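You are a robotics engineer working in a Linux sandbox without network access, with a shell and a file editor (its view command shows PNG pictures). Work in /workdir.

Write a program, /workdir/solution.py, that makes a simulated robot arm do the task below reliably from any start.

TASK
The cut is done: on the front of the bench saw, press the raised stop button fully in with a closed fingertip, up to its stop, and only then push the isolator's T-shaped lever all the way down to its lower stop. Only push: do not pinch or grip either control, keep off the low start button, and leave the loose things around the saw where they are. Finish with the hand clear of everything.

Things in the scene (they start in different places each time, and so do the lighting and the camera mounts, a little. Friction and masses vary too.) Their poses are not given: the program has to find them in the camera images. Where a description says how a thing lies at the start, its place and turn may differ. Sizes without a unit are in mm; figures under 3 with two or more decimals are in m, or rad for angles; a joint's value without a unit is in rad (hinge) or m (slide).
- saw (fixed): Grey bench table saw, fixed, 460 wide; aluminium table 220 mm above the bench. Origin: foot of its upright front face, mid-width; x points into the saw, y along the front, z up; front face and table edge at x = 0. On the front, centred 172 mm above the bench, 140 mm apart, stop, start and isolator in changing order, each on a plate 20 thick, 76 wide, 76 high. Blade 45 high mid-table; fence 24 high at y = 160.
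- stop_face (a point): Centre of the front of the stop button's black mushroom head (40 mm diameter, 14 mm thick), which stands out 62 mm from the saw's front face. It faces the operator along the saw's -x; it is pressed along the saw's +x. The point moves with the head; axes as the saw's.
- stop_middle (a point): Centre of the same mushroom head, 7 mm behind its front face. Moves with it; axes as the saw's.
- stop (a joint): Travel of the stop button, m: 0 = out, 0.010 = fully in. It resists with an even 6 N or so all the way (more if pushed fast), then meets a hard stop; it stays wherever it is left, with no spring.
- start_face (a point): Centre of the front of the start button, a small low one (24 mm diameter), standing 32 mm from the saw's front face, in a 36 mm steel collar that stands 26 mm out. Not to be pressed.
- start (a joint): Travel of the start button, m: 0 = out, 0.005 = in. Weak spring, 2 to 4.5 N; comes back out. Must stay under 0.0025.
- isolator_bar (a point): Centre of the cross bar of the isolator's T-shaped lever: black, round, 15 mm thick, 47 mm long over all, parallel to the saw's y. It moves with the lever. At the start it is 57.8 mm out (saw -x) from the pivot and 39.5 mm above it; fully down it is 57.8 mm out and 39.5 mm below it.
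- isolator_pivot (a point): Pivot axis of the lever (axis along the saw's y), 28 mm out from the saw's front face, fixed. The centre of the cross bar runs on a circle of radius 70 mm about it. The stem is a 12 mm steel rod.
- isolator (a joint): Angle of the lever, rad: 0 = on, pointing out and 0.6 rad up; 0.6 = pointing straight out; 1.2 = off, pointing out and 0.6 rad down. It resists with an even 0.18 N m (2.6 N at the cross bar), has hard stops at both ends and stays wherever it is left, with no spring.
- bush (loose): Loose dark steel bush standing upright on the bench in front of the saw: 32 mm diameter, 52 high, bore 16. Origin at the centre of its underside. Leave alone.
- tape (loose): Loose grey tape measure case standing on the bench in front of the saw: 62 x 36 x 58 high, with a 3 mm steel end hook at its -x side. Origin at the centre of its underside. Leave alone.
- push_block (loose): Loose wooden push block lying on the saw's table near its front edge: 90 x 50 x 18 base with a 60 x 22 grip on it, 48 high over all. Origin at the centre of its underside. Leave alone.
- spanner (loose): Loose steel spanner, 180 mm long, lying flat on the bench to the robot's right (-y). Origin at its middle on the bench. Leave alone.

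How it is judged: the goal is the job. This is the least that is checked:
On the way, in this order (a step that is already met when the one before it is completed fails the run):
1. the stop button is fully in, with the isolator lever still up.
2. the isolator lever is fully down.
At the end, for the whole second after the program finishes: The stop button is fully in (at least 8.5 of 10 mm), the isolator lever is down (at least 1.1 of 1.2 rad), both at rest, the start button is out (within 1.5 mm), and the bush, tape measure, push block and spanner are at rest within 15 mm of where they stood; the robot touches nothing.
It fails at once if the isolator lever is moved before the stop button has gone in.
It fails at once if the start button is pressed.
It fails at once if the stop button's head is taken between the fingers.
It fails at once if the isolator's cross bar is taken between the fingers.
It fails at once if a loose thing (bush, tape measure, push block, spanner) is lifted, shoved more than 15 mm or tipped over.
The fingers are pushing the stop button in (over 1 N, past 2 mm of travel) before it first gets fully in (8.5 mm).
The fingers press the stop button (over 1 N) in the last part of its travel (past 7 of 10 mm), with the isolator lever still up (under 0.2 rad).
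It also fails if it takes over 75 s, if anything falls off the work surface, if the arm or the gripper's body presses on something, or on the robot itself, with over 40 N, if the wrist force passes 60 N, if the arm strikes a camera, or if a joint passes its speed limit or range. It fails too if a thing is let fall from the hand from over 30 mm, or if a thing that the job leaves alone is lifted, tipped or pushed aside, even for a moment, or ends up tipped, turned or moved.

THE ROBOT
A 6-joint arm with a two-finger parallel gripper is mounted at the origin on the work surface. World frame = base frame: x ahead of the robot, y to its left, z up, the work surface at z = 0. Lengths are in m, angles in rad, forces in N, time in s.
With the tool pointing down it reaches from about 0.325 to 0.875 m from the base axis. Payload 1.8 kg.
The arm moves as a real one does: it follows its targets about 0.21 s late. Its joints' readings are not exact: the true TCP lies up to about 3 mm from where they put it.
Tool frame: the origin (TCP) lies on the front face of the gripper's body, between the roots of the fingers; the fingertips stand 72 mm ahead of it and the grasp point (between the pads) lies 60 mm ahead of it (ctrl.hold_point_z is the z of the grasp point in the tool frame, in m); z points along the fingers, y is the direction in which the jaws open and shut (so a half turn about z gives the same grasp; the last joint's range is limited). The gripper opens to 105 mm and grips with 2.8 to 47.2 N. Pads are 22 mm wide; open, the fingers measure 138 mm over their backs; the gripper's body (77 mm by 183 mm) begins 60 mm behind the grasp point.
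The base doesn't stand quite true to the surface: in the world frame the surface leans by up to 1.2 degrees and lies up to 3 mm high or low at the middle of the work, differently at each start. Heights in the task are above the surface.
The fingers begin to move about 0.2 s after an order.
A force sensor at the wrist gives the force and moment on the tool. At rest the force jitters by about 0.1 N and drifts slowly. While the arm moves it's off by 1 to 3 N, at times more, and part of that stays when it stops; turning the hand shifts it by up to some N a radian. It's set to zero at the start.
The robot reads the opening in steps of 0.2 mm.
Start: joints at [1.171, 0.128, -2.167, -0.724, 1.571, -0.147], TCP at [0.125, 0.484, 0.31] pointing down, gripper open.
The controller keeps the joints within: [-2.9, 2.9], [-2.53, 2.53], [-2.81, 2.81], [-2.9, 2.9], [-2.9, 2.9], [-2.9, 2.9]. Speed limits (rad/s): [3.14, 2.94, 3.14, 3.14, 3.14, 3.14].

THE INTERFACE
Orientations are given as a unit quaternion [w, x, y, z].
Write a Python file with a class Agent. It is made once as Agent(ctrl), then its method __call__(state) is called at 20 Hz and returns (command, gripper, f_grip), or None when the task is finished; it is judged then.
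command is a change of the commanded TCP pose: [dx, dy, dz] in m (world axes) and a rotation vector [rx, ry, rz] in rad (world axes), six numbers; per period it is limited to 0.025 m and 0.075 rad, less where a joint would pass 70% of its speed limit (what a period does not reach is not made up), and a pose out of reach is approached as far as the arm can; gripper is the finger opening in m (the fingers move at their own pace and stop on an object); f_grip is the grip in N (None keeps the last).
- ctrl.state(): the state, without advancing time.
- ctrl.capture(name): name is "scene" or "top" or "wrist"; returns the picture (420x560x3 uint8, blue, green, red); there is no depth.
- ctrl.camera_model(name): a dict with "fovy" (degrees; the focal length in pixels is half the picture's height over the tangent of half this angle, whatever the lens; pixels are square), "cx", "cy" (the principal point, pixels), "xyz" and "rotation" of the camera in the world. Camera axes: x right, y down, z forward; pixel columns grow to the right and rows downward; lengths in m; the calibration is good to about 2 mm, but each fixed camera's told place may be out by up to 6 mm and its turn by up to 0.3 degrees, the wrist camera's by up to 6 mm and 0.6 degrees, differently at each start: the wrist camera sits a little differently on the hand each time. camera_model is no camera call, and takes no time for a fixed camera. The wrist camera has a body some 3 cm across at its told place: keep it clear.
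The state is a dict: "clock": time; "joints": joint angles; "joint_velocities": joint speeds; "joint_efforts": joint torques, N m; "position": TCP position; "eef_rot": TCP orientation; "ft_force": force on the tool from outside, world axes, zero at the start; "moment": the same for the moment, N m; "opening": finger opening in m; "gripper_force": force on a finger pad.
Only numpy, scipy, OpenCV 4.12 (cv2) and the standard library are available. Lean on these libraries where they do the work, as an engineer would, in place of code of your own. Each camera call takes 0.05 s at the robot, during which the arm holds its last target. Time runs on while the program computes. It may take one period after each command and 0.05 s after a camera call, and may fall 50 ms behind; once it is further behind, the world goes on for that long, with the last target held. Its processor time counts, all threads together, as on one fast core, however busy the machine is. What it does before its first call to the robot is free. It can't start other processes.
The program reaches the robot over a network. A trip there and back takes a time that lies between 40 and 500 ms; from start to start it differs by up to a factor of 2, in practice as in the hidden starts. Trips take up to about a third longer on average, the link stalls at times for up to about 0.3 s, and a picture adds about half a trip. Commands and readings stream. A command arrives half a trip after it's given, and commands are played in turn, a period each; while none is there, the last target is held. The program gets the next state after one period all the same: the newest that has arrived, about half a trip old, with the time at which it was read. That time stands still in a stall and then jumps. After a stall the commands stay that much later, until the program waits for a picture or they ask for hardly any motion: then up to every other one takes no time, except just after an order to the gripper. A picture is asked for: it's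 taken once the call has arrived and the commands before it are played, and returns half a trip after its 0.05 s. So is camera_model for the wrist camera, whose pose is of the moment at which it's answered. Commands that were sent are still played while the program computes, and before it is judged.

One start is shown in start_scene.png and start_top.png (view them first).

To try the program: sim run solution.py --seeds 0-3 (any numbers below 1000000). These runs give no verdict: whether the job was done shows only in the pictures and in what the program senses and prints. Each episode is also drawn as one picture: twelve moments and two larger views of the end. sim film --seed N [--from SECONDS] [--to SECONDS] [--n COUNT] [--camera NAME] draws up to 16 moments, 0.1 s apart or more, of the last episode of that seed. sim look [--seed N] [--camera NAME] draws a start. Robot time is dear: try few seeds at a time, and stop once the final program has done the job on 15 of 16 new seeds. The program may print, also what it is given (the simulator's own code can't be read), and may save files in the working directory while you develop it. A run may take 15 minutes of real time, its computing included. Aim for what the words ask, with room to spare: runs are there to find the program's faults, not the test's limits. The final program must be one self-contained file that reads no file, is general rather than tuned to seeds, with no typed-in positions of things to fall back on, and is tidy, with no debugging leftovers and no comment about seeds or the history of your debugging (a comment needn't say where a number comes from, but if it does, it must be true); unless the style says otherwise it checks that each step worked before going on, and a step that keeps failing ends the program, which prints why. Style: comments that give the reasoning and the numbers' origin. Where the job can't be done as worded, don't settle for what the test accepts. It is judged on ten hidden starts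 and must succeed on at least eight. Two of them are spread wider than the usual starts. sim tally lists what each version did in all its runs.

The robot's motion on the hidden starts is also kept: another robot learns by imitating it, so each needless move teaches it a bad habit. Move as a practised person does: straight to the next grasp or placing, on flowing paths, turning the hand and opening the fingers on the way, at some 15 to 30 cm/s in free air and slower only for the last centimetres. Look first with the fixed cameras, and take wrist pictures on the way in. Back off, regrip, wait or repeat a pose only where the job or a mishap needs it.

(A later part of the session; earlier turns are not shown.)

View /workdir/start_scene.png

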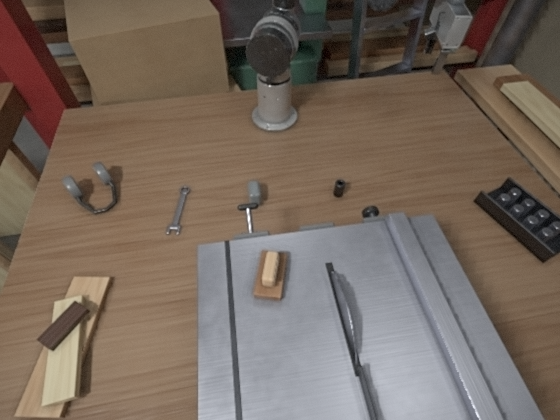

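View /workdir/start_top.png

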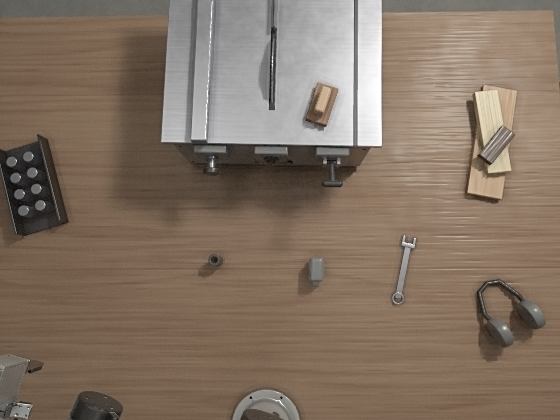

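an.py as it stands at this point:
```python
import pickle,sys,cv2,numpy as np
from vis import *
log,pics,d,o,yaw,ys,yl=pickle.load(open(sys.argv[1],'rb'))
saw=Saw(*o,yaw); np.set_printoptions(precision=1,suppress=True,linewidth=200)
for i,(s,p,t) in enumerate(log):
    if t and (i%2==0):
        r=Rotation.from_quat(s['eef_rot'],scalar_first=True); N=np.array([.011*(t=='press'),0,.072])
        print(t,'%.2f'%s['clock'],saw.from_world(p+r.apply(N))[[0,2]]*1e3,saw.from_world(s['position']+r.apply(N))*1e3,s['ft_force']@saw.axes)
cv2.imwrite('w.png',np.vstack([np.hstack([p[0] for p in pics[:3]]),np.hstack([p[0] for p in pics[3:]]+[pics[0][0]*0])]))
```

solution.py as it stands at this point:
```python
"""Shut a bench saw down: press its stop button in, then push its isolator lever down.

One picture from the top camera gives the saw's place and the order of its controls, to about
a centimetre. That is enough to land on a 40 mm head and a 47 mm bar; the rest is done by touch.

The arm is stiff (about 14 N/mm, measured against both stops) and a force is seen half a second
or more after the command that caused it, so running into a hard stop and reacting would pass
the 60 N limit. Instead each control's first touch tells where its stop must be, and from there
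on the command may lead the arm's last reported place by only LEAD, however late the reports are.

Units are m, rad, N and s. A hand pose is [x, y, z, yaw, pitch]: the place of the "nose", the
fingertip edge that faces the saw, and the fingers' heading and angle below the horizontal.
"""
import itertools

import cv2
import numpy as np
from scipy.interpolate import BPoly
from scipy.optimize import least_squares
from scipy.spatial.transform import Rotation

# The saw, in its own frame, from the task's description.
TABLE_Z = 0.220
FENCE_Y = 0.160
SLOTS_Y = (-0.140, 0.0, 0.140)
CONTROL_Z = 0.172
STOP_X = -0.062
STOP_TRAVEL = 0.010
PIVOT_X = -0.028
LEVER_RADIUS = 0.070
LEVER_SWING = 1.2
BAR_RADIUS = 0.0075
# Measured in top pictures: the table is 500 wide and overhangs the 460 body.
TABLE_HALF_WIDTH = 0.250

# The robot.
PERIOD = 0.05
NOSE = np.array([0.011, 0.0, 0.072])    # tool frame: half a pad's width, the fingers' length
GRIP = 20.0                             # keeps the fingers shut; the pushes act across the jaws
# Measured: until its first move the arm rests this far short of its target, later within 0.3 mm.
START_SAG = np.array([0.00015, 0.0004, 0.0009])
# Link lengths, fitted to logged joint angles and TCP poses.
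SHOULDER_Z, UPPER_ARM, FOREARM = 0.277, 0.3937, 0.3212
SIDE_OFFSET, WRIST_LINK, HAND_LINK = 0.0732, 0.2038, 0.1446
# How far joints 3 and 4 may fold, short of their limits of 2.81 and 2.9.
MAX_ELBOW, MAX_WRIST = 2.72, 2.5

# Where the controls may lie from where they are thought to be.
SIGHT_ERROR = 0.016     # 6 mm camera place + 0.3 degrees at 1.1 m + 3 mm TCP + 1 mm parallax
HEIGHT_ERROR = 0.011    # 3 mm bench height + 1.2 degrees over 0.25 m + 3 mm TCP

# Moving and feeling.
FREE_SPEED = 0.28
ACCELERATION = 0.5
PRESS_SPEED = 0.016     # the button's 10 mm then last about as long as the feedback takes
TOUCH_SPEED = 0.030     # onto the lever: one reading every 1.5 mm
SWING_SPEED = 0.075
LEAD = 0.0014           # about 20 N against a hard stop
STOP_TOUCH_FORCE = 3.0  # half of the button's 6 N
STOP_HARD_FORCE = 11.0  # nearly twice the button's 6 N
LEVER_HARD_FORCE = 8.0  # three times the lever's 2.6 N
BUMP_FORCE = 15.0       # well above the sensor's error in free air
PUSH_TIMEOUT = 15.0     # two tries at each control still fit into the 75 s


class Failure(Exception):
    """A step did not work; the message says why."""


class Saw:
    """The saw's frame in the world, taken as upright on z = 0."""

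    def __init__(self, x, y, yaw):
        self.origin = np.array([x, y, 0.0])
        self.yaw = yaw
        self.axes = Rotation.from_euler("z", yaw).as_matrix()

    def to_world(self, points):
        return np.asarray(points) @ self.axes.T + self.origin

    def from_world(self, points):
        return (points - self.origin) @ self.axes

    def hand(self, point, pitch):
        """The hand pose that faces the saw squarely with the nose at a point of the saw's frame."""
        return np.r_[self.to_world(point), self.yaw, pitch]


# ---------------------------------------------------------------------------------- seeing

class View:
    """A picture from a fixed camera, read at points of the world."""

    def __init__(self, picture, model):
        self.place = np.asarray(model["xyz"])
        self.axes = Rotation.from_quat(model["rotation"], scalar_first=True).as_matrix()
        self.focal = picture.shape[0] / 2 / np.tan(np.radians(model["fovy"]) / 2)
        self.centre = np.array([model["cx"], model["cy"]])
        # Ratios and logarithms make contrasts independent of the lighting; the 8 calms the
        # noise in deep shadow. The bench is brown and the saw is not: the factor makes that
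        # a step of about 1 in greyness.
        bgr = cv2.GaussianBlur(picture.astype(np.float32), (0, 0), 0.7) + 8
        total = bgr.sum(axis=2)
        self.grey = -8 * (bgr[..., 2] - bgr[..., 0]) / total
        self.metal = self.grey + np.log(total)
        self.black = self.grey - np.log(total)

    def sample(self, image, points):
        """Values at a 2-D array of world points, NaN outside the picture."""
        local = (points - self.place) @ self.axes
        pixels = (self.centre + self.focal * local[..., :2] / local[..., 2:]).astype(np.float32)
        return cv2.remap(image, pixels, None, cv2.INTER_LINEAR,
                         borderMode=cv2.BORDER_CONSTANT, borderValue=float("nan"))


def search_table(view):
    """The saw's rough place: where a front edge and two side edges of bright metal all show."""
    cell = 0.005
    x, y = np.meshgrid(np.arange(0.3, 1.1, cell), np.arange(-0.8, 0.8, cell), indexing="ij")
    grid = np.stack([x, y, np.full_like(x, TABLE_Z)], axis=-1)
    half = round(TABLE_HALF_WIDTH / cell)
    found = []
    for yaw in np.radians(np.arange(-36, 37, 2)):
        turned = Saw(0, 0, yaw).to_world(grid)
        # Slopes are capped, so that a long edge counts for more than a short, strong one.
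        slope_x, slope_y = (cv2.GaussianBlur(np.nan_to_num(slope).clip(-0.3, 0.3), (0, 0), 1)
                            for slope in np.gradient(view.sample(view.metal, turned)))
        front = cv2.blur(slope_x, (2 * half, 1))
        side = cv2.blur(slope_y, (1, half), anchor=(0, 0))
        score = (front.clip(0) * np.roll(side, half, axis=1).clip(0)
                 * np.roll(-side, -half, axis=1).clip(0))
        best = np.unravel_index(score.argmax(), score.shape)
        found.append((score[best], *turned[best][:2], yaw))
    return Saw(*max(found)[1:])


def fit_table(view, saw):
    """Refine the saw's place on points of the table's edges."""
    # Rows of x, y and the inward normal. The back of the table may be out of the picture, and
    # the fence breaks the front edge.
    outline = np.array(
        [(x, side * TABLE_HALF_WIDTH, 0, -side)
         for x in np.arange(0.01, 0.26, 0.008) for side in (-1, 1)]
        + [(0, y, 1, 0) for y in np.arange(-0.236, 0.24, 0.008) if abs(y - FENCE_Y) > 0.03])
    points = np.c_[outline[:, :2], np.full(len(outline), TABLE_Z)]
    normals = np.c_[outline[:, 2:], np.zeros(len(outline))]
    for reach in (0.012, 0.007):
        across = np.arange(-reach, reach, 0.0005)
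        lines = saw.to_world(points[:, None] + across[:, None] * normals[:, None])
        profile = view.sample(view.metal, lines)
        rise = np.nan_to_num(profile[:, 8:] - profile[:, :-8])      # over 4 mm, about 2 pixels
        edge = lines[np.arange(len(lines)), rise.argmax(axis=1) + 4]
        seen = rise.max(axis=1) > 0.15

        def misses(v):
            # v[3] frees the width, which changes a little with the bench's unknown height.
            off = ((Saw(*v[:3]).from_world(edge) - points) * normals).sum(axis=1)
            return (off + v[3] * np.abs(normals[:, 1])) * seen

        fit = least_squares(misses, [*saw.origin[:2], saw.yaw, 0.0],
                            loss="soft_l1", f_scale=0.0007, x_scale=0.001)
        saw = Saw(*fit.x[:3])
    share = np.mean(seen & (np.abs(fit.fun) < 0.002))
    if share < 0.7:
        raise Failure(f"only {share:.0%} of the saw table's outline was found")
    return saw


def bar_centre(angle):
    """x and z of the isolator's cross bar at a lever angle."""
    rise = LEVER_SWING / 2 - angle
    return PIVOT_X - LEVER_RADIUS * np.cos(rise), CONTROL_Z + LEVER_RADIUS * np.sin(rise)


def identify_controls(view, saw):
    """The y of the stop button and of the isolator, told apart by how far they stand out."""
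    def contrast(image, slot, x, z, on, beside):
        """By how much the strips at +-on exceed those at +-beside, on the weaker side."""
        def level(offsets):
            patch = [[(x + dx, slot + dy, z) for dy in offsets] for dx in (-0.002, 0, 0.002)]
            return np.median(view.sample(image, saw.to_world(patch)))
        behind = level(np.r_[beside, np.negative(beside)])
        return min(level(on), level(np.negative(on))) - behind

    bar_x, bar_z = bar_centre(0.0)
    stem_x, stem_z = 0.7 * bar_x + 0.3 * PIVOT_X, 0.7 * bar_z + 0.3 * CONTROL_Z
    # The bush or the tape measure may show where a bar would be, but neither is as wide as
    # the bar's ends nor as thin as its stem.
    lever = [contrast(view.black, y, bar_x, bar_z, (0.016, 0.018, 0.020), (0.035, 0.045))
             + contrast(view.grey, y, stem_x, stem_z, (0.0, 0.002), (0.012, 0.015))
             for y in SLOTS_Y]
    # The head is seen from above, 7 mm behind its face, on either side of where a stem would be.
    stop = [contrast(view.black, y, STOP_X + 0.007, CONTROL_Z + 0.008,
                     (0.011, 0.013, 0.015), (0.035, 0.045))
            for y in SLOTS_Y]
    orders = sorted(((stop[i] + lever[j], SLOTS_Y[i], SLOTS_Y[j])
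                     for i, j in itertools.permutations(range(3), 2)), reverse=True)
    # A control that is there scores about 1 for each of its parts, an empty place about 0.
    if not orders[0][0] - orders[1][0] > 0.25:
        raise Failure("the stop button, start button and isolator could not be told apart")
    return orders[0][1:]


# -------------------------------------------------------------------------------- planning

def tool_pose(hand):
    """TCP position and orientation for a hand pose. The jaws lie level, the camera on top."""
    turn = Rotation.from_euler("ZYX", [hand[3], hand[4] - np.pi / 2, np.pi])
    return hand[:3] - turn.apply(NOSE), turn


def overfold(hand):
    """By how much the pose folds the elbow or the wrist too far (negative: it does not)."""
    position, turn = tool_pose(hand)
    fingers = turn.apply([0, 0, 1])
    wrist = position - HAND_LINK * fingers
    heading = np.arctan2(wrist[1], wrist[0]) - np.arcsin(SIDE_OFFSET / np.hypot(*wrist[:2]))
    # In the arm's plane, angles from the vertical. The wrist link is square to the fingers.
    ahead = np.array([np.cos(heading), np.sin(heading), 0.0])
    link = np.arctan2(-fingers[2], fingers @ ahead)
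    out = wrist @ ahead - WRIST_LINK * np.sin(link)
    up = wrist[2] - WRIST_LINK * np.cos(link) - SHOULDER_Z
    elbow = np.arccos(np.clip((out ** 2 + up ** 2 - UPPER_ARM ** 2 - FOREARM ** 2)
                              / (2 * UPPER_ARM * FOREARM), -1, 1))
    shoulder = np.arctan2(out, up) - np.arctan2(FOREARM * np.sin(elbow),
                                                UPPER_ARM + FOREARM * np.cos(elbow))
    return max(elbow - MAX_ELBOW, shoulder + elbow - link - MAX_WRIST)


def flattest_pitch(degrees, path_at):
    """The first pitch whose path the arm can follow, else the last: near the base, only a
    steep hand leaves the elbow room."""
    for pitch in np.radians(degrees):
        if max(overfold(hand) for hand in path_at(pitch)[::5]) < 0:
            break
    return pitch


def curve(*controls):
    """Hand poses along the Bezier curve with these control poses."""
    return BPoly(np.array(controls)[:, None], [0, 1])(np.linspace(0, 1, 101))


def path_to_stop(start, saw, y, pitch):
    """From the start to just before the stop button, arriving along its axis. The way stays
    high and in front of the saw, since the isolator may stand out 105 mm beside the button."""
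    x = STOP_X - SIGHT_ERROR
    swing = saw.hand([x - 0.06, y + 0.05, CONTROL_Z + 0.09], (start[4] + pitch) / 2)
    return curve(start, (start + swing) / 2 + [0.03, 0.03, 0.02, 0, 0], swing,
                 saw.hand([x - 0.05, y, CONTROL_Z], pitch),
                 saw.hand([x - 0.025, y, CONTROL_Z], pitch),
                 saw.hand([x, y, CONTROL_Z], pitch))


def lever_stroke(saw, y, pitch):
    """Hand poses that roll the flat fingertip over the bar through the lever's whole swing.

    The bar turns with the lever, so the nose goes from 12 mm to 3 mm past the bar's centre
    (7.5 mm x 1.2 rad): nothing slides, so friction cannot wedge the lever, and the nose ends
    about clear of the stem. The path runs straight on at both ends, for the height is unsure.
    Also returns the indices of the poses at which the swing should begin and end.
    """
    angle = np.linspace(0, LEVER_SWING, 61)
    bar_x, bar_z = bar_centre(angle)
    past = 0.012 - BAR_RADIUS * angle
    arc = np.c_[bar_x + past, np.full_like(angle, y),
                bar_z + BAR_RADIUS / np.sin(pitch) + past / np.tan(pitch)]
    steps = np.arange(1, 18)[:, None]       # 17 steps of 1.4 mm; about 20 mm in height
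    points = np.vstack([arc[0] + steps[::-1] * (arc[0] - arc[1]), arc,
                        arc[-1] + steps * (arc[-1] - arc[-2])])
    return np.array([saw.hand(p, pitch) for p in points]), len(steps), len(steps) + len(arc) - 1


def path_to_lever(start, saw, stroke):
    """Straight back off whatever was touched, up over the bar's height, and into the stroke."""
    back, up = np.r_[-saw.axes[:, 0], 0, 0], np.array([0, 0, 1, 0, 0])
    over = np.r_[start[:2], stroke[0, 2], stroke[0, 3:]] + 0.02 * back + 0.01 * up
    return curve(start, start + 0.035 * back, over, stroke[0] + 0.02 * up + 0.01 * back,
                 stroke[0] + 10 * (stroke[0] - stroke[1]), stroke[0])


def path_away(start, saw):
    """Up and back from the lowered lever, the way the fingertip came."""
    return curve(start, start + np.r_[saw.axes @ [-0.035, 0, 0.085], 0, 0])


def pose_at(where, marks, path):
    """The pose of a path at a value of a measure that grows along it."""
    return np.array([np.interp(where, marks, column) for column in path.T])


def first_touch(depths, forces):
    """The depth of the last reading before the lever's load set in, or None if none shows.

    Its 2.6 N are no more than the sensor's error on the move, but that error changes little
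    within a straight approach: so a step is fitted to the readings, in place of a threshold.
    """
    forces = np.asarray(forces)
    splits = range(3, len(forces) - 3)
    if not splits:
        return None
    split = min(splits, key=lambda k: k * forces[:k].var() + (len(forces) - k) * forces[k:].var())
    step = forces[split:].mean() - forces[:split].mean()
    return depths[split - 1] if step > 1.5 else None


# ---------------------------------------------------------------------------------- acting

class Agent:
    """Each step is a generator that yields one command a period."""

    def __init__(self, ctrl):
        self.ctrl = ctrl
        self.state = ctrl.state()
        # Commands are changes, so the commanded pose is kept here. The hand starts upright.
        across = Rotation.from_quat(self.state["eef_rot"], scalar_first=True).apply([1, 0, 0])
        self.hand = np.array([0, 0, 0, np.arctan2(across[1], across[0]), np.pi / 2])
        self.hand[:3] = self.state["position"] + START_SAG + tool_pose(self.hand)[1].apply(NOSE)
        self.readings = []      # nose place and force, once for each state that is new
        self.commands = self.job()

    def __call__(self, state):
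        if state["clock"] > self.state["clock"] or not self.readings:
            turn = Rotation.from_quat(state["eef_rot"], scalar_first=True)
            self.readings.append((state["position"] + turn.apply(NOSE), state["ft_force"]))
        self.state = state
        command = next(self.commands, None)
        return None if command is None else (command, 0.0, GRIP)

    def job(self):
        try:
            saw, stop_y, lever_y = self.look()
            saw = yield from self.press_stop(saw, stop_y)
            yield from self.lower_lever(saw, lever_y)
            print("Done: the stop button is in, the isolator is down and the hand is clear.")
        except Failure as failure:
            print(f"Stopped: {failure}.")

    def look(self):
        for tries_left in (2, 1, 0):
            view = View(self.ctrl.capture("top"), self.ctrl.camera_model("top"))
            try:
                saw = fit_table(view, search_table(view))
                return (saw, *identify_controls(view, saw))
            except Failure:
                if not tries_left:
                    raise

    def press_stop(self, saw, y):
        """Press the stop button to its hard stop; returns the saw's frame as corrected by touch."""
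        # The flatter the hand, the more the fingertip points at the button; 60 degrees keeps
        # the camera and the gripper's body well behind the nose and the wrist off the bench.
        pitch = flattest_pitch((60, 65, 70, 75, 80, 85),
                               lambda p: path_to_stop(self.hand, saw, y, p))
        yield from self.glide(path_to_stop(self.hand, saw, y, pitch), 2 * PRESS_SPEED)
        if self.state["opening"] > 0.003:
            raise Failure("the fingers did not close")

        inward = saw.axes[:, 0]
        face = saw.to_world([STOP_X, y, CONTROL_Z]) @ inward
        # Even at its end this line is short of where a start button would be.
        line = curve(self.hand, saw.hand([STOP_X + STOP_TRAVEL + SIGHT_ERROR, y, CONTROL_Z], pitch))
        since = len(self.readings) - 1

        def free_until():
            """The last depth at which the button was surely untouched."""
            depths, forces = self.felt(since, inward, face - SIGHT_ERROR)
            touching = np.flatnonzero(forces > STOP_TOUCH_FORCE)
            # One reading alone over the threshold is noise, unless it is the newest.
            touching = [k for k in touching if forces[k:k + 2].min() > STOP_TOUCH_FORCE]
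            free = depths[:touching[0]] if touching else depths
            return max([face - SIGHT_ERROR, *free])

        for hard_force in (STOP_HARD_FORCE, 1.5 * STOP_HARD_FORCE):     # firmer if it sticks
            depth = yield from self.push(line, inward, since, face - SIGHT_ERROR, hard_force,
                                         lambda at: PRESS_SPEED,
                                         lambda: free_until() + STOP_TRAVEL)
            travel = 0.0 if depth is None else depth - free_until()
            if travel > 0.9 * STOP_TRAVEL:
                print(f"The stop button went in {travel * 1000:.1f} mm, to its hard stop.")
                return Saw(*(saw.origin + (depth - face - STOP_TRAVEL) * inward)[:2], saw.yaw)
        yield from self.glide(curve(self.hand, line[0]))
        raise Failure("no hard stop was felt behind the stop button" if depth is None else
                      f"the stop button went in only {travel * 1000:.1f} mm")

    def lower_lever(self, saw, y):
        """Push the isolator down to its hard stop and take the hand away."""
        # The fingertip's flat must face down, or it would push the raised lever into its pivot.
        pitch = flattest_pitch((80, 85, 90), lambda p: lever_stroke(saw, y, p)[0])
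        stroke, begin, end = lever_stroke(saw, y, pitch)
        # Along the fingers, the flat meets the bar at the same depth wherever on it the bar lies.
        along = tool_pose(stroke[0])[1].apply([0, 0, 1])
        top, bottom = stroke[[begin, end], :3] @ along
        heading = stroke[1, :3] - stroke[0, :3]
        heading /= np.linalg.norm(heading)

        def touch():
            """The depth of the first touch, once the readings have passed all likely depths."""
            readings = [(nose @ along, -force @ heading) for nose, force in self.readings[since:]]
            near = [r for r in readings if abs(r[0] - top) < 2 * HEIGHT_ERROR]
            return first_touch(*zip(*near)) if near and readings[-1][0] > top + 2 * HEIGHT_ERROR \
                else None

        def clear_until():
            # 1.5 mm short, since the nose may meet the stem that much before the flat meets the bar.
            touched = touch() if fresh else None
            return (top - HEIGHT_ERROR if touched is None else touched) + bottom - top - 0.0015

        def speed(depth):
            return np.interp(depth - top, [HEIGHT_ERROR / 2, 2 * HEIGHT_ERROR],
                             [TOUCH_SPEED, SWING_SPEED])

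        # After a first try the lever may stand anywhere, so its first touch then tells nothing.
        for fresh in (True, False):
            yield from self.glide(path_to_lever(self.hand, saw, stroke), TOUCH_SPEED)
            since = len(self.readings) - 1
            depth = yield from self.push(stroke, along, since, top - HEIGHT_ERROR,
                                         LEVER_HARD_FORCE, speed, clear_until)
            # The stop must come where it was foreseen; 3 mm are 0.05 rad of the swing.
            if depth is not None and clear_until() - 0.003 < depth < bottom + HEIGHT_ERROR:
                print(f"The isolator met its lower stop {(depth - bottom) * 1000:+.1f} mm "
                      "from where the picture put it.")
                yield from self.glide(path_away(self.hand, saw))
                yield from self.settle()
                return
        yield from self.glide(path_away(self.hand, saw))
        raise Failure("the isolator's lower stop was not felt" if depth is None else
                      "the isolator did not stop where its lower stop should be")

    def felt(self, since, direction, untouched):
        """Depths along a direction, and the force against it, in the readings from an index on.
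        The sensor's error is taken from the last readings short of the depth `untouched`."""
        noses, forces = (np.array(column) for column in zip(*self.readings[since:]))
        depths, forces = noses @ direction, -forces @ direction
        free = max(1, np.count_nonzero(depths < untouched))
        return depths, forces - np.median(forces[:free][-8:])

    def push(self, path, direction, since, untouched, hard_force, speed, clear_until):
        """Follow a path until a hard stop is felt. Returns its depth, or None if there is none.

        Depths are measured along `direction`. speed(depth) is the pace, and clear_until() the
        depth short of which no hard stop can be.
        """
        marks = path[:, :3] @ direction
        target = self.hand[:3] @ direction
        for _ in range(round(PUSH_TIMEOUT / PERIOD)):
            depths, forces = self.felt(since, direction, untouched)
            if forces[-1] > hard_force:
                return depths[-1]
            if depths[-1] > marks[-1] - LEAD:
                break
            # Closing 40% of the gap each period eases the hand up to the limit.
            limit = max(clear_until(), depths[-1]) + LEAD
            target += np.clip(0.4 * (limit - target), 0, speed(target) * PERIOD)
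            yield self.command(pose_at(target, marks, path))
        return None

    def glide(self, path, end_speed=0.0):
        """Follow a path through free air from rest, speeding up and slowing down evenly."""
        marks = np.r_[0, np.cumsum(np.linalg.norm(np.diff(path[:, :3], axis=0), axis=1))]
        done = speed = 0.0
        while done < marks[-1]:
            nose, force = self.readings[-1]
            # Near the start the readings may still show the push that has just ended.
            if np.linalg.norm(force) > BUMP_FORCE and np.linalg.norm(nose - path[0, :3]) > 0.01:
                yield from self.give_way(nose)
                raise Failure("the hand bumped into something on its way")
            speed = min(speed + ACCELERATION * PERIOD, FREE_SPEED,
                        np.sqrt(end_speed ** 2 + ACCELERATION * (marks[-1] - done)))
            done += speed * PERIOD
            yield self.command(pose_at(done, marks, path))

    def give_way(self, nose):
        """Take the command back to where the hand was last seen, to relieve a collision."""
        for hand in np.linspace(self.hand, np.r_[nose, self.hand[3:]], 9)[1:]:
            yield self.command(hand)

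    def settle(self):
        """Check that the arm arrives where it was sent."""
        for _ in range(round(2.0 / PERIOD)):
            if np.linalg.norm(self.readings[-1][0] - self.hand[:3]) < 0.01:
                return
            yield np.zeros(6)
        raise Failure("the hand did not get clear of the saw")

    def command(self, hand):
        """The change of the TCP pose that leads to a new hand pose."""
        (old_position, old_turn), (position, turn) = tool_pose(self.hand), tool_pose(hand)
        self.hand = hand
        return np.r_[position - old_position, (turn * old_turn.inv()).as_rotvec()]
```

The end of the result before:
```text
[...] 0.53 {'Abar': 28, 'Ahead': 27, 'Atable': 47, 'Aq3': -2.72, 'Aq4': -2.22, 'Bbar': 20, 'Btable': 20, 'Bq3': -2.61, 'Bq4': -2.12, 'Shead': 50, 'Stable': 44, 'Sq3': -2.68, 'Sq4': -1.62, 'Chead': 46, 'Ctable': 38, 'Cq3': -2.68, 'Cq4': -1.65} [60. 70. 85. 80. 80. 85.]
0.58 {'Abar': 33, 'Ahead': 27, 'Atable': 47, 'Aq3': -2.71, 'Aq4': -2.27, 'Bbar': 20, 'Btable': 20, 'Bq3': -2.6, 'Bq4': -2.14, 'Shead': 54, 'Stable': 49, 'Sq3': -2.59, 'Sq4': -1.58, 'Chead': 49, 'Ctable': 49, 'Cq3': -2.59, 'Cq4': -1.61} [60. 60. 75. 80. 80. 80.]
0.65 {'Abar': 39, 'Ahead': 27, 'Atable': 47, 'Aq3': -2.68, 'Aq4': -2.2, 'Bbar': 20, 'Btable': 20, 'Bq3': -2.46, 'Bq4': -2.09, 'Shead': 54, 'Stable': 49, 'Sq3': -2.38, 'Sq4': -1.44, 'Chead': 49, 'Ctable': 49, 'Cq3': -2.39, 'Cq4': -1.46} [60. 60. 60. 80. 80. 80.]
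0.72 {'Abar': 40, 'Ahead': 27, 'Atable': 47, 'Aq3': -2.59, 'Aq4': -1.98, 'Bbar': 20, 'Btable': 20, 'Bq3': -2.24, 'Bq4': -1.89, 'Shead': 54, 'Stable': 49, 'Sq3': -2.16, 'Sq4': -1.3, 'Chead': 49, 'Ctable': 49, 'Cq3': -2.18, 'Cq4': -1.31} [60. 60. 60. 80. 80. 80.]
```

```bash
cd /workdir; python3 - <<'E'
s=open('solution.py').read()
def rep(a,b):
    global s
    assert s.count(a)==1,a
    s=s.replace(a,b)
rep('''            touching = np.flatnonzero(forces > STOP_TOUCH_FORCE)
''','''            touching = np.flatnonzero((forces > STOP_TOUCH_FORCE) & (depths > face - SIGHT_ERROR))
''')
a=s.index('            readings = [(nose @ along'); b=s.index('        def clear_until')
s=s[:a]+'''            noses, forces = self.approach_readings(since, along)
            depths = noses @ along
            if depths[-1] < top + 2 * HEIGHT_ERROR:
                return None
            near = np.abs(depths - top) < 2 * HEIGHT_ERROR
            return first_touch(depths[near], -forces[near] @ heading)

'''+s[b:]
rep('''    forces = np.asarray(forces)
''','')
rep('''    def felt(self''','''    def approach_readings(self, since, direction):
        """Nose places and forces from an index on, starting where the hand was furthest back:
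        the readings lag, so the first of them still belong to the move before."""
        noses, forces = (np.array(column) for column in zip(*self.readings[since:]))
        first = np.argmin(noses @ direction)
        return noses[first:], forces[first:]

    def felt(self''')
rep('''        noses, forces = (np.array(column) for column in zip(*self.readings[since:]))
        depths, forces =''','''        noses, forces = self.approach_readings(since, direction)
        depths, forces =''')
open('solution.py','w').write(s)
E
cat > wrap.txt <<'E'

import pickle, os
_A=Agent
_ft=first_touch
_LAST={}
def first_touch(d,f):
    r=_ft(d,f); _LAST['ft']=(d,f,r); return r
class _C:
    def __init__(s,c): s.c=c; s.d={}
    def state(s): return s.c.state()
    def capture(s,n): s.p=s.c.capture(n); return s.p
    def camera_model(s,n): m=s.c.camera_model(n); s.d[n]=(s.p,m); return m
class Agent(_A):
    def __init__(s,c):
        s.log=[]; s.tag=''; super().__init__(_C(c))
    def look(s):
        s.seen=super().look(); return s.seen
    def push(s,*a):
        s.tag='push'; r=yield from super().push(*a); s.tag=''
        print('  push end t=%.2f depth-clear %.1f pitch %.0f'%(s.state['clock'],1e3*((r or 0)-a[-1]()),np.degrees(s.hand[4]))); return r
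    def __call__(s,st):
        r=super().__call__(st); s.log.append((st,s.hand,s.tag))
        if r is None:
            saw,ys,yl=s.seen; name='%d_%d'%tuple(saw.origin[:2]*1000); print('  ',name,round(saw.yaw,2),ys,yl)
            os.makedirs('logs',exist_ok=True)
            pickle.dump((s.log,saw.origin,saw.yaw,_LAST),open(f'logs/{name}.pkl','wb')); pickle.dump(s.ctrl.d,open(f'data/r{name}.pkl','wb'))
        return r
E
cat solution.py wrap.txt > dev.py; sim run dev.py --seeds 0-2; python3 -c "import matplotlib; print('mpl')"
```

```text
seed 0: ran (12.33 s, 0.1 s of it while the program computed)
  peaks (forces smoothed over 0.04 s; joint_speed as a share of its limit): {'wrist_N': 32.43, 'joint_speed': 0.61}
  printed:
      push end t=5.72 depth-clear 0.9 pitch 60
    The stop button went in 10.9 mm, to its hard stop.
      push end t=9.43 depth-clear 4.3 pitch 80
    The isolator met its lower stop -1.9 mm from where the picture put it.
    Done: the stop button is in, the isolator is down and the hand is clear.
       590_16 0.08 0.0 -0.14
seed 1: ran (11.97 s, 0.07 s of it while the program computed)
  peaks (forces smoothed over 0.04 s; joint_speed as a share of its limit): {'wrist_N': 27.12, 'joint_speed': 0.55}
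  printed:
      push end t=5.24 depth-clear 0.3 pitch 60
    The stop button went in 10.3 mm, to its hard stop.
      push end t=9.36 depth-clear 3.0 pitch 80
    The isolator met its lower stop -1.2 mm from where the picture put it.
    Done: the stop button is in, the isolator is down and the hand is clear.
       583_87 0.01 0.14 0.0
seed 2: ran (12.32 s, 0.07 s of it while the program computed)
  peaks (forces smoothed over 0.04 s; joint_speed as a share of its limit): {'wrist_N': 18.7, 'joint_speed': 0.44}
  printed:
      push end t=5.37 depth-clear 0.7 pitch 70
    The stop button went in 10.7 mm, to its hard stop.
      push end t=9.57 depth-clear 2.2 pitch 80
    The isolator met its lower stop -2.7 mm from where the picture put it.
    Done: the stop button is in, the isolator is down and the hand is clear.
       568_-33 -0.0 0.0 0.14
seed 0 drawn, picture: /workdir/pics/film_17_0.png
seed 1 drawn, picture: /workdir/pics/film_17_1.png
seed 2 drawn, picture: /workdir/pics/film_17_2.png
3 run
Traceback (most recent call last):
  File "<string>", line 1, in <module>
    import matplotlib; print('mpl')
    ^^^^^^^^^^^^^^^^^
ModuleNotFoundError: No module named 'matplotlib'
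```

View /workdir/pics/film_17_0.png

```bash
cd /workdir; cat > an2.py <<'E'
import pickle,sys,numpy as np, solution as S
from scipy.spatial.transform import Rotation
log,o,yaw,L=pickle.load(open(sys.argv[1],'rb')); saw=S.Saw(*o[:2],yaw); np.set_printoptions(precision=1,suppress=True,linewidth=200)
for i,(s,h,t) in enumerate(log):
    if i>45 and i%int(sys.argv[2])==0:
        n=s['position']+Rotation.from_quat(s['eef_rot'],scalar_first=True).apply(S.NOSE)
        print(t or '-','%.2f'%s['clock'],saw.from_world(h[:3])*1e3,saw.from_world(n)*1e3,s['ft_force']@saw.axes)
d,f,r=L['ft']; print((d-r)*1e3,f)
E
python3 an2.py logs/590_16.pkl 1
```

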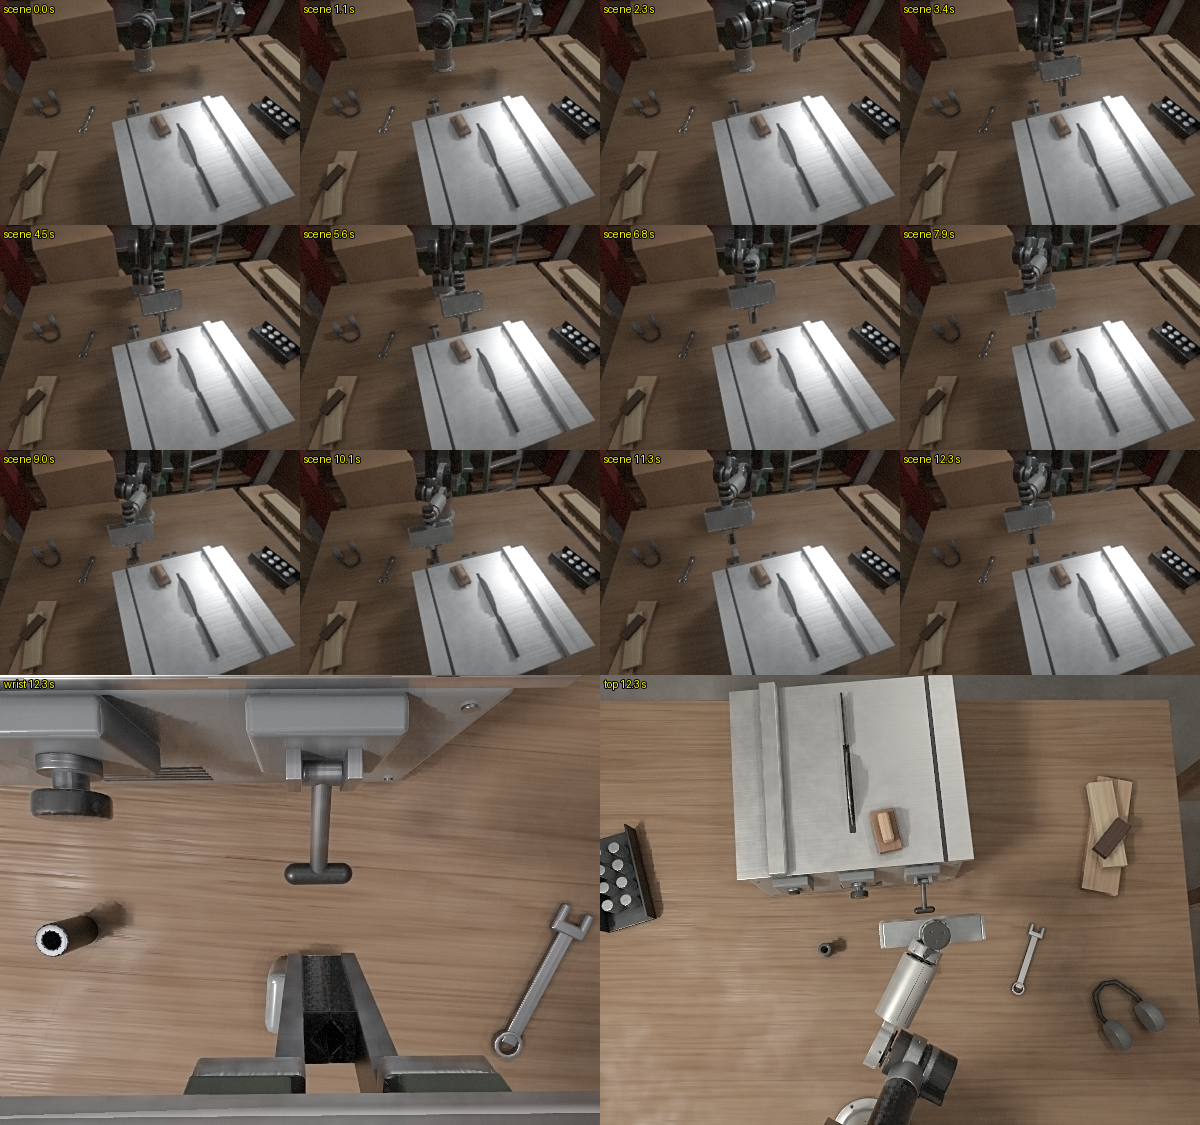

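```text
- 2.63 [-127.8   33.5  197.2] [-188.   152.8  242.8] [ 2.  -2.   0.9]
- 2.73 [-123.2   26.4  193.1] [-176.3  130.3  238.3] [ 2.6 -1.3 -0.2]
- 2.78 [-118.6   20.   189.1] [-168.9  116.1  235. ] [ 3.1 -1.9 -0.3]
- 2.80 [-114.1   14.4  185.2] [-166.8  112.1  233.9] [ 2.8 -2.2  0.1]
- 2.85 [-109.4    9.7  181.6] [-160.7  100.1  230.5] [ 2.3 -3.1  1.7]
- 2.92 [-104.7    5.9  178.4] [-151.9   83.   224.8] [ 3.1 -2.6  0.9]
- 2.98 [-99.8   3.2 175.7] [-146.4   72.2  220.7] [ 2.4 -2.5  1.2]
- 3.01 [-94.8   1.4 173.8] [-142.8   65.3  218. ] [ 0.7 -3.6  1.4]
- 3.07 [-90.2   0.5 172.7] [-137.1   54.1  212.8] [ 2.3 -2.1  1.5]
- 3.12 [-86.    0.1 172.2] [-132.6   43.9  207. ] [ 2.3 -2.6  1. ]
- 3.18 [-82.5   0.  172. ] [-129.3   35.1  200.5] [ 1.2 -3.   0.5]
- 3.23 [-79.6   0.  172. ] [-125.8   28.3  195.7] [ 2.2 -3.2  0.8]
- 3.27 [-78.  -0. 172.] [-122.9   24.1  193. ] [ 2.1 -2.8  1.8]
push 3.33 [-77.2   0.  172. ] [-117.7   17.5  188.7] [ 2.5 -3.6  1.1]
push 3.37 [-76.4  -0.  172. ] [-113.9   13.4  185.6] [ 1.6 -3.7  1.3]
push 3.42 [-75.6   0.  172. ] [-109.4    9.3  182. ] [ 1.  -3.   1.6]
push 3.48 [-74.8  -0.  172. ] [-104.2    5.7  178.3] [ 1.8 -2.6  1. ]
push 3.50 [-74.  -0. 172.] [-102.     4.5  177. ] [ 2.1 -2.5  0.7]
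push 3.55 [-73.2   0.  172. ] [-97.5   2.7 175.1] [ 1.9 -3.2  0.5]
push 3.63 [-72.4   0.  172. ] [-89.4   0.5 175.3] [ 1.5 -2.9  0.1]
push 3.68 [-71.6  -0.  172. ] [-85.   -0.7 176.9] [ 2.  -2.6  2.2]
push 3.72 [-70.8  -0.  172. ] [-82.8  -1.4 177.3] [ 1.9 -2.8  1.6]
push 3.78 [-70.  -0. 172.] [-79.9  -2.2 176.7] [ 2.  -3.   1.7]
push 3.83 [-69.2  -0.  172. ] [-78.6  -2.6 176.2] [ 2.2 -2.9  1.6]
push 3.88 [-68.4  -0.  172. ] [-77.3  -2.9 175.5] [ 2.  -2.7  1.6]
push 3.92 [-67.6  -0.  172. ] [-76.3  -3.2 174.8] [ 1.6 -2.9  1.4]
push 3.98 [-66.8  -0.  172. ] [-75.3  -2.9 174.1] [ 1.7 -2.7  1.5]
push 4.03 [-66.  -0. 172.] [-74.4  -2.4 173.6] [ 1.7 -2.2  1.6]
push 4.06 [-65.2   0.  172. ] [-73.8  -2.  173.3] [ 1.8 -2.5  1.9]
push 4.11 [-64.4   0.  172. ] [-73.   -1.4 173. ] [ 2.  -2.6  1.7]
push 4.17 [-63.6   0.  172. ] [-71.8  -0.7 172.6] [ 1.8 -2.7  1.6]
push 4.23 [-62.8  -0.  172. ] [-70.9  -0.4 172.3] [ 2.  -2.9  1.6]
push 4.28 [-62.   0. 172.] [-70.2  -0.2 172.1] [ 2.1 -2.7  1.7]
push 4.33 [-61.2  -0.  172. ] [-69.5  -0.1 171.9] [ 1.7 -2.6  1.2]
push 4.38 [-60.4   0.  172. ] [-68.7  -0.  171.6] [ 1.6 -2.5  1.3]
push 4.43 [-59.6  -0.  172. ] [-67.8   0.1 171.4] [ 1.6 -2.5  1.3]
push 4.48 [-58.8  -0.  172. ] [-67.1   0.1 171.1] [-2.7 -2.4  3. ]
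push 4.51 [-58.   0. 172.] [-66.8   0.1 171. ] [-4.1 -2.6  4.9]
push 4.54 [-57.4  -0.  172. ] [-66.4   0.1 171. ] [-4.4 -2.7  5.6]
push 4.62 [-57.  -0. 172.] [-65.1   0.1 170.9] [-4.6 -3.   6.6]
push 4.68 [-56.7   0.  172. ] [-64.1   0.1 170.8] [-4.9 -3.1  7.3]
push 4.73 [-56.6   0.  172. ] [-63.3   0.1 170.8] [-4.5 -2.9  7.7]
push 4.78 [-56.5  -0.  172. ] [-62.6   0.1 170.7] [-4.8 -3.   7.8]
push 4.83 [-56.5   0.  172. ] [-61.8   0.1 170.6] [-4.6 -2.7  7.4]
push 4.87 [-56.4  -0.  172. ] [-61.2   0.1 170.4] [-4.6 -3.   7.7]
push 4.92 [-56.4   0.  172. ] [-60.4   0.1 170.3] [-4.3 -2.7  7.7]
push 4.95 [-56.4   0.  172. ] [-59.9   0.1 170.2] [-4.4 -2.6  7.4]
push 5.00 [-56.4   0.  172. ] [-59.2   0.2 170. ] [-4.5 -2.9  7.5]
push 5.07 [-56.4   0.  172. ] [-58.4   0.2 169.9] [-4.4 -3.   7.2]
push 5.13 [-56.4   0.  172. ] [-57.8   0.2 169.8] [-4.6 -3.   7.2]
push 5.17 [-56.3  -0.  172. ] [-57.6   0.2 169.8] [-4.6 -3.2  7.4]
push 5.22 [-56.2   0.  172. ] [-57.3   0.2 169.7] [-4.3 -3.   7.5]
push 5.28 [-56.   0. 172.] [-57.2   0.2 169.7] [-4.4 -3.1  7.5]
push 5.33 [-55.9   0.  172. ] [-57.1   0.2 169.7] [-4.3 -2.9  7.4]
push 5.38 [-55.8  -0.  172. ] [-57.    0.2 169.7] [-4.8 -2.8  7.7]
push 5.42 [-55.7   0.  172. ] [-57.    0.2 169.7] [-5.2 -2.9  7.9]
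push 5.48 [-55.7   0.  172. ] [-57.    0.2 169.7] [-5.4 -2.8  8.1]
push 5.53 [-55.7  -0.  172. ] [-57.    0.2 169.6] [-5.7 -2.9  8.1]
push 5.58 [-55.6   0.  172. ] [-57.    0.2 169.6] [-6.2 -2.9  8.5]
push 5.62 [-55.6   0.  172. ] [-57.    0.2 169.6] [-6.9 -2.7  8.9]
push 5.67 [-55.6   0.  172. ] [-57.    0.2 169.6] [-7.8 -2.8  9.5]
- 5.72 [-56.8  -0.  172.1] [-56.9   0.2 169.6] [-9.2 -2.9 10.1]
- 5.78 [-59.3  -0.  172.4] [-56.9   0.2 169.5] [-10.5  -2.9  10.7]
- 5.83 [-62.8  -0.1 173.7] [-56.9   0.2 169.5] [-11.3  -2.7  11.1]
- 5.87 [-66.9  -0.7 176.5] [-56.9   0.2 169.5] [-11.8  -2.7  11.6]
- 5.90 [-70.5  -2.1 181.3] [-56.9   0.2 169.5] [-12.2  -2.7  11.8]
- 5.95 [-73.3  -4.9 187.7] [-56.8   0.2 169.5] [-12.6  -2.8  11.9]
- 6.03 [-75.2  -9.2 195.1] [-56.8   0.2 169.5] [-13.1  -2.7  12.2]
- 6.07 [-76.3 -15.2 202.9] [-56.8   0.2 169.5] [-13.1  -2.7  12.3]
- 6.12 [-76.6 -23.  211. ] [-56.8   0.2 169.5] [-13.1  -2.7  12.1]
- 6.17 [-76.3 -32.6 219. ] [-56.9   0.2 169.8] [-10.7  -2.8   5.8]
- 6.22 [-75.6 -42.8 226.1] [-57.8   0.5 169.8] [ 1.8 -3.1  1.2]
- 6.28 [-74.6 -53.  231.9] [-60.3   1.1 169.3] [ 1.6 -2.5  1. ]
- 6.33 [-73.5 -63.  236.7] [-64.    1.5 170. ] [ 1.3 -2.6  1. ]
- 6.38 [-72.3 -72.6 240.7] [-66.7   0.9 172.9] [ 1.8 -2.4  0.4]
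- 6.42 [-71.  -81.8 243.9] [-68.5  -0.3 175.9] [ 1.2 -1.9  0.3]
- 6.47 [-69.7 -90.6 246.5] [-71.9  -3.  181.2] [ 0.8 -2.4  0.4]
- 6.53 [-68.4 -98.8 248.5] [-73.5  -8.3 189.8] [ 1.1 -3.2  0.3]
- 6.58 [ -67.1 -106.5  249.9] [-73.4 -14.1 198.6] [ 1.2 -2.4  1.4]
- 6.63 [ -65.8 -113.6  250.8] [-72.9 -22.1 207.6] [ 1.8 -2.1  1.1]
- 6.67 [ -64.5 -120.   251.3] [-72.4 -28.8 213.2] [ 2.2 -2.4  1.4]
- 6.73 [ -63.3 -125.8  251.2] [-71.5 -39.  220.6] [ 1.8 -2.9  1.3]
- 6.78 [ -62.2 -131.   250.7] [-70.6 -48.1 226.2] [ 1.7 -3.   0.9]
- 6.83 [ -61.2 -135.3  249.5] [-69.8 -55.8 230.1] [ 3.1 -2.9  1.2]
- 6.87 [ -60.7 -138.5  247.3] [-68.9 -63.4 233.4] [ 2.3 -2.4  2.1]
- 6.93 [ -61.2 -139.8  244.4] [-67.6 -75.  237.4] [ 2.2 -2.5  1.5]
- 6.98 [ -62.4 -140.   242.2] [-66.6 -83.3 239.5] [ 2.3 -2.5  1.1]
- 7.03 [ -62.9 -140.   241.5] [-65.7 -89.9 240.9] [ 2.3 -3.2  0.8]
push 7.08 [ -64.3 -140.   239.7] [-64.6 -97.2 242.1] [ 2.3 -2.6  0.9]
push 7.11 [ -65.7 -140.   237.9] [ -63.9 -101.6  243.2] [ 2.1 -2.2  0.8]
push 7.13 [ -67.  -140.   236.2] [ -63.4 -104.8  244.2] [ 1.9 -2.3  1.2]
push 7.19 [ -68.4 -140.   234.4] [ -61.9 -111.9  246.6] [ 2.3 -2.2  1.4]
push 7.28 [ -69.8 -140.   232.7] [ -60.2 -122.5  247.4] [ 2.6 -2.9  0.9]
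push 7.32 [ -71.2 -140.   230.9] [ -60.  -125.7  246.3] [ 2.8 -2.9  1.3]
push 7.37 [ -72.6 -140.   229.1] [ -60.6 -129.3  243.2] [ 2.7 -2.8  1. ]
push 7.42 [ -73.9 -140.   227.4] [ -61.6 -131.8  239.8] [ 1.8 -2.8  0.5]
push 7.47 [ -75.3 -140.   225.6] [ -62.3 -133.6  237.5] [ 2.  -2.5 -0.7]
push 7.52 [ -76.7 -140.   223.8] [ -61.8 -135.6  237.5] [ 2.5 -2.5  0.2]
push 7.58 [ -78.1 -140.   222.1] [ -61.9 -137.3  237.5] [ 3.1 -2.6  0.9]
push 7.63 [ -79.5 -140.   220.3] [ -63.5 -137.5  235.8] [ 2.3 -2.5  0.6]
push 7.68 [ -80.8 -140.   218.5] [ -65.4 -137.5  233.7] [ 1.9 -2.5  0.7]
push 7.73 [ -82.  -140.   216.8] [ -67.2 -137.5  231.5] [ 2.3 -2.1  0.6]
push 7.77 [ -83.2 -140.   215.1] [ -68.3 -137.5  230.2] [ 2.3 -2.4  0.6]
push 7.83 [ -84.2 -140.   213.3] [ -70.5 -137.5  227.4] [ 2.4 -2.4  0.8]
push 7.88 [ -85.4 -140.   211.4] [ -71.9 -137.5  225.6] [ 3.5 -2.9  2.8]
push 7.93 [ -86.6 -140.   209.3] [ -73.  -137.5  224.2] [ 3.4 -2.   3.2]
push 7.97 [ -87.8 -140.   206.9] [ -74.1 -137.5  222.8] [ 3.3 -3.   2.5]
push 8.01 [ -89.1 -140.   204.1] [ -75.1 -137.5  221.5] [ 3.4 -3.2  2.6]
push 8.06 [ -90.4 -140.   201.1] [ -76.6 -137.4  219.5] [ 3.8 -2.8  2.3]
push 8.13 [ -91.7 -140.   197.6] [ -78.8 -137.3  216.6] [ 3.5 -3.1  2.4]
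push 8.18 [ -92.9 -140.   193.7] [ -80.1 -137.2  214.7] [ 3.5 -2.7  2.6]
push 8.20 [ -94.  -140.   189.7] [ -80.6 -137.2  214.1] [ 3.3 -2.8  2.7]
push 8.25 [ -94.7 -140.   185.8] [ -81.8 -137.1  212.3] [ 3.5 -3.3  2.7]
push 8.32 [ -95.3 -140.   181.9] [ -83.6 -137.1  209.5] [ 3.5 -3.5  3.1]
push 8.38 [ -95.7 -140.   178. ] [ -84.8 -137.1  207.5] [ 3.4 -3.2  2.6]
push 8.40 [ -95.8 -140.   174.2] [ -85.4 -137.   206.4] [ 3.5 -2.8  3.1]
push 8.47 [ -95.8 -140.   170.4] [ -87.  -137.   203.2] [ 3.4 -2.7  2.8]
push 8.52 [ -95.5 -140.   166.6] [ -88.2 -137.   200.4] [ 3.5 -2.2  2.8]
push 8.57 [ -95.1 -140.   162.9] [ -89.7 -137.   196.8] [ 3.8 -2.7  2.4]
push 8.62 [ -94.4 -140.   159.2] [ -90.9 -137.   193.3] [ 3.6 -3.4  2.4]
push 8.68 [ -93.6 -140.   155.5] [ -92.  -137.   189.5] [ 3.9 -2.9  2.6]
push 8.71 [ -92.5 -140.   151.9] [ -92.6 -137.   187. ] [ 3.8 -3.   3.5]
push 8.76 [ -91.6 -140.   149.2] [ -93.4 -137.   183.1] [ 4.8 -2.3  3. ]
push 8.83 [ -90.9 -140.   147.5] [ -94.2 -137.   177.3] [ 3.8 -2.3  2.8]
push 8.88 [ -90.5 -140.   146.5] [ -94.5 -137.   173.5] [ 3.8 -2.4  2.9]
push 8.93 [ -90.3 -140.   146. ] [ -94.6 -137.   169.7] [ 3.2 -2.4  3.6]
push 8.95 [ -90.1 -140.   145.6] [ -94.6 -137.1  168.4] [ 3.  -2.9  3.2]
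push 9.00 [ -90.  -140.   145.4] [ -94.4 -137.1  164.7] [ 3.9 -2.6  4.1]
push 9.07 [ -90.  -140.   145.3] [ -93.9 -137.4  159.1] [ 3.9 -1.9  4.1]
push 9.12 [ -89.9 -140.   145.2] [ -93.4 -137.7  155.4] [ 4.3 -1.2  4.5]
push 9.18 [ -89.9 -140.   145.1] [ -92.8 -138.   151.7] [ 4.8 -1.6  4.5]
push 9.22 [ -89.9 -140.   145.1] [ -92.5 -138.2  148.9] [ 4.8 -2.6  4.3]
push 9.27 [ -89.9 -140.   145. ] [ -92.3 -138.3  145.9] [ 5.4 -2.3  4.9]
push 9.33 [ -89.4 -140.   143.9] [ -92.3 -138.4  143. ] [ 4.6 -2.5  4.1]
push 9.38 [ -88.9 -140.   142.9] [ -92.1 -138.5  142.1] [ 3.2 -1.8  7.5]
- 9.43 [ -89.4 -140.   144.1] [ -91.7 -138.7  141.8] [ 0.8 -0.8  9.7]
- 9.45 [ -90.3 -140.   146.4] [ -91.6 -138.7  141.8] [ 0.6 -0.5  9.9]
- 9.53 [ -91.7 -140.   149.9] [ -91.4 -138.8  141.7] [-0.4 -0.  10.5]
- 9.57 [ -93.6 -140.   154.5] [ -91.3 -138.9  141.7] [-5.9  0.5 18.1]
- 9.60 [ -96.  -140.   160.3] [ -91.2 -139.   141.9] [-7.6  1.6 16.8]
- 9.68 [ -98.9 -140.   167.2] [ -91.2 -139.   141.9] [-8.7  1.8 17.3]
- 9.73 [-102.2 -140.   175.3] [ -91.1 -139.1  141.7] [-11.    3.   19.8]
- 9.78 [-105.4 -140.   183.1] [ -91.  -139.2  141.5] [-13.9   4.2  23.7]
- 9.82 [-108.4 -140.   190.3] [ -90.9 -139.2  141.3] [-15.8   5.1  26.7]
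- 9.88 [-111.1 -140.   196.9] [ -90.9 -139.2  141.3] [-16.    5.1  26.8]
- 9.93 [-113.6 -140.   202.9] [ -90.9 -139.2  141.6] [-14.    4.3  21.8]
- 9.97 [-115.8 -140.   208.2] [ -91.1 -139.1  142.3] [-9.1  1.  15.1]
- 9.98 [-117.7 -140.   213. ] [ -91.3 -139.   142.6] [-1.6 -1.5  6.7]
- 10.08 [-119.5 -140.   217.2] [ -94.7 -137.   147.5] [ 2.7 -2.2 -0.3]
- 10.12 [-120.9 -140.   220.7] [ -96.  -136.3  150.8] [ 3.1 -2.7 -0.8]
- 10.18 [-122.1 -140.   223.6] [ -98.6 -135.5  158.4] [ 2.2 -2.1 -0. ]
- 10.22 [-123.  -140.   225.8] [-101.  -135.5  166.1] [ 1.4 -2.   0.5]
- 10.28 [-123.7 -140.   227.4] [-103.4 -135.7  174. ] [ 1.5 -3.2  0.5]
- 10.33 [-123.9 -140.   227.9] [-106.3 -136.   182.8] [ 2.6 -2.9  0.2]
- 10.38 [-123.9 -140.   227.9] [-108.4 -136.1  188.6] [ 2.2 -2.9  0.4]
- 10.41 [-123.9 -140.   227.9] [-109.9 -136.2  192.9] [ 1.6 -2.2  0.9]
- 10.46 [-123.9 -140.   227.9] [-112.1 -136.2  198.8] [ 2.5 -2.4  0.2]
- 10.49 [-123.9 -140.   227.9] [-113.5 -136.2  202.2] [ 2.4 -3.1  0.6]
- 10.58 [-123.9 -140.   227.9] [-117.2 -136.   209.9] [ 2.2 -2.8  1. ]
- 10.62 [-123.9 -140.   227.9] [-118.4 -135.9  212.1] [ 2.5 -3.1  0.8]
- 10.67 [-123.9 -140.   227.9] [-120.1 -135.6  214.8] [ 2.8 -3.1  1.2]
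- 10.71 [-123.9 -140.   227.9] [-121.3 -135.5  216.7] [ 2.3 -3.   1. ]
- 10.78 [-123.9 -140.   227.9] [-122.7 -135.6  219.3] [ 1.7 -2.9  0.9]
[-16.8 -13.8 -10.6  -8.4  -8.4  -8.4  -7.   -5.2  -3.5  -2.3   0.    1.6   2.7   4.    5.    6.7   9.2  10.8  11.4  13.   15.4  17.2  18.2  21.   23.5] [2.8 2.4 1.5 0.7 1.7 2.6 1.9 1.7 1.8 1.9 2.1 4.3 4.6 4.  4.1 4.2 4.1 4.2 4.2 4.3 4.6 4.1 4.6 4.3 4.4]
```

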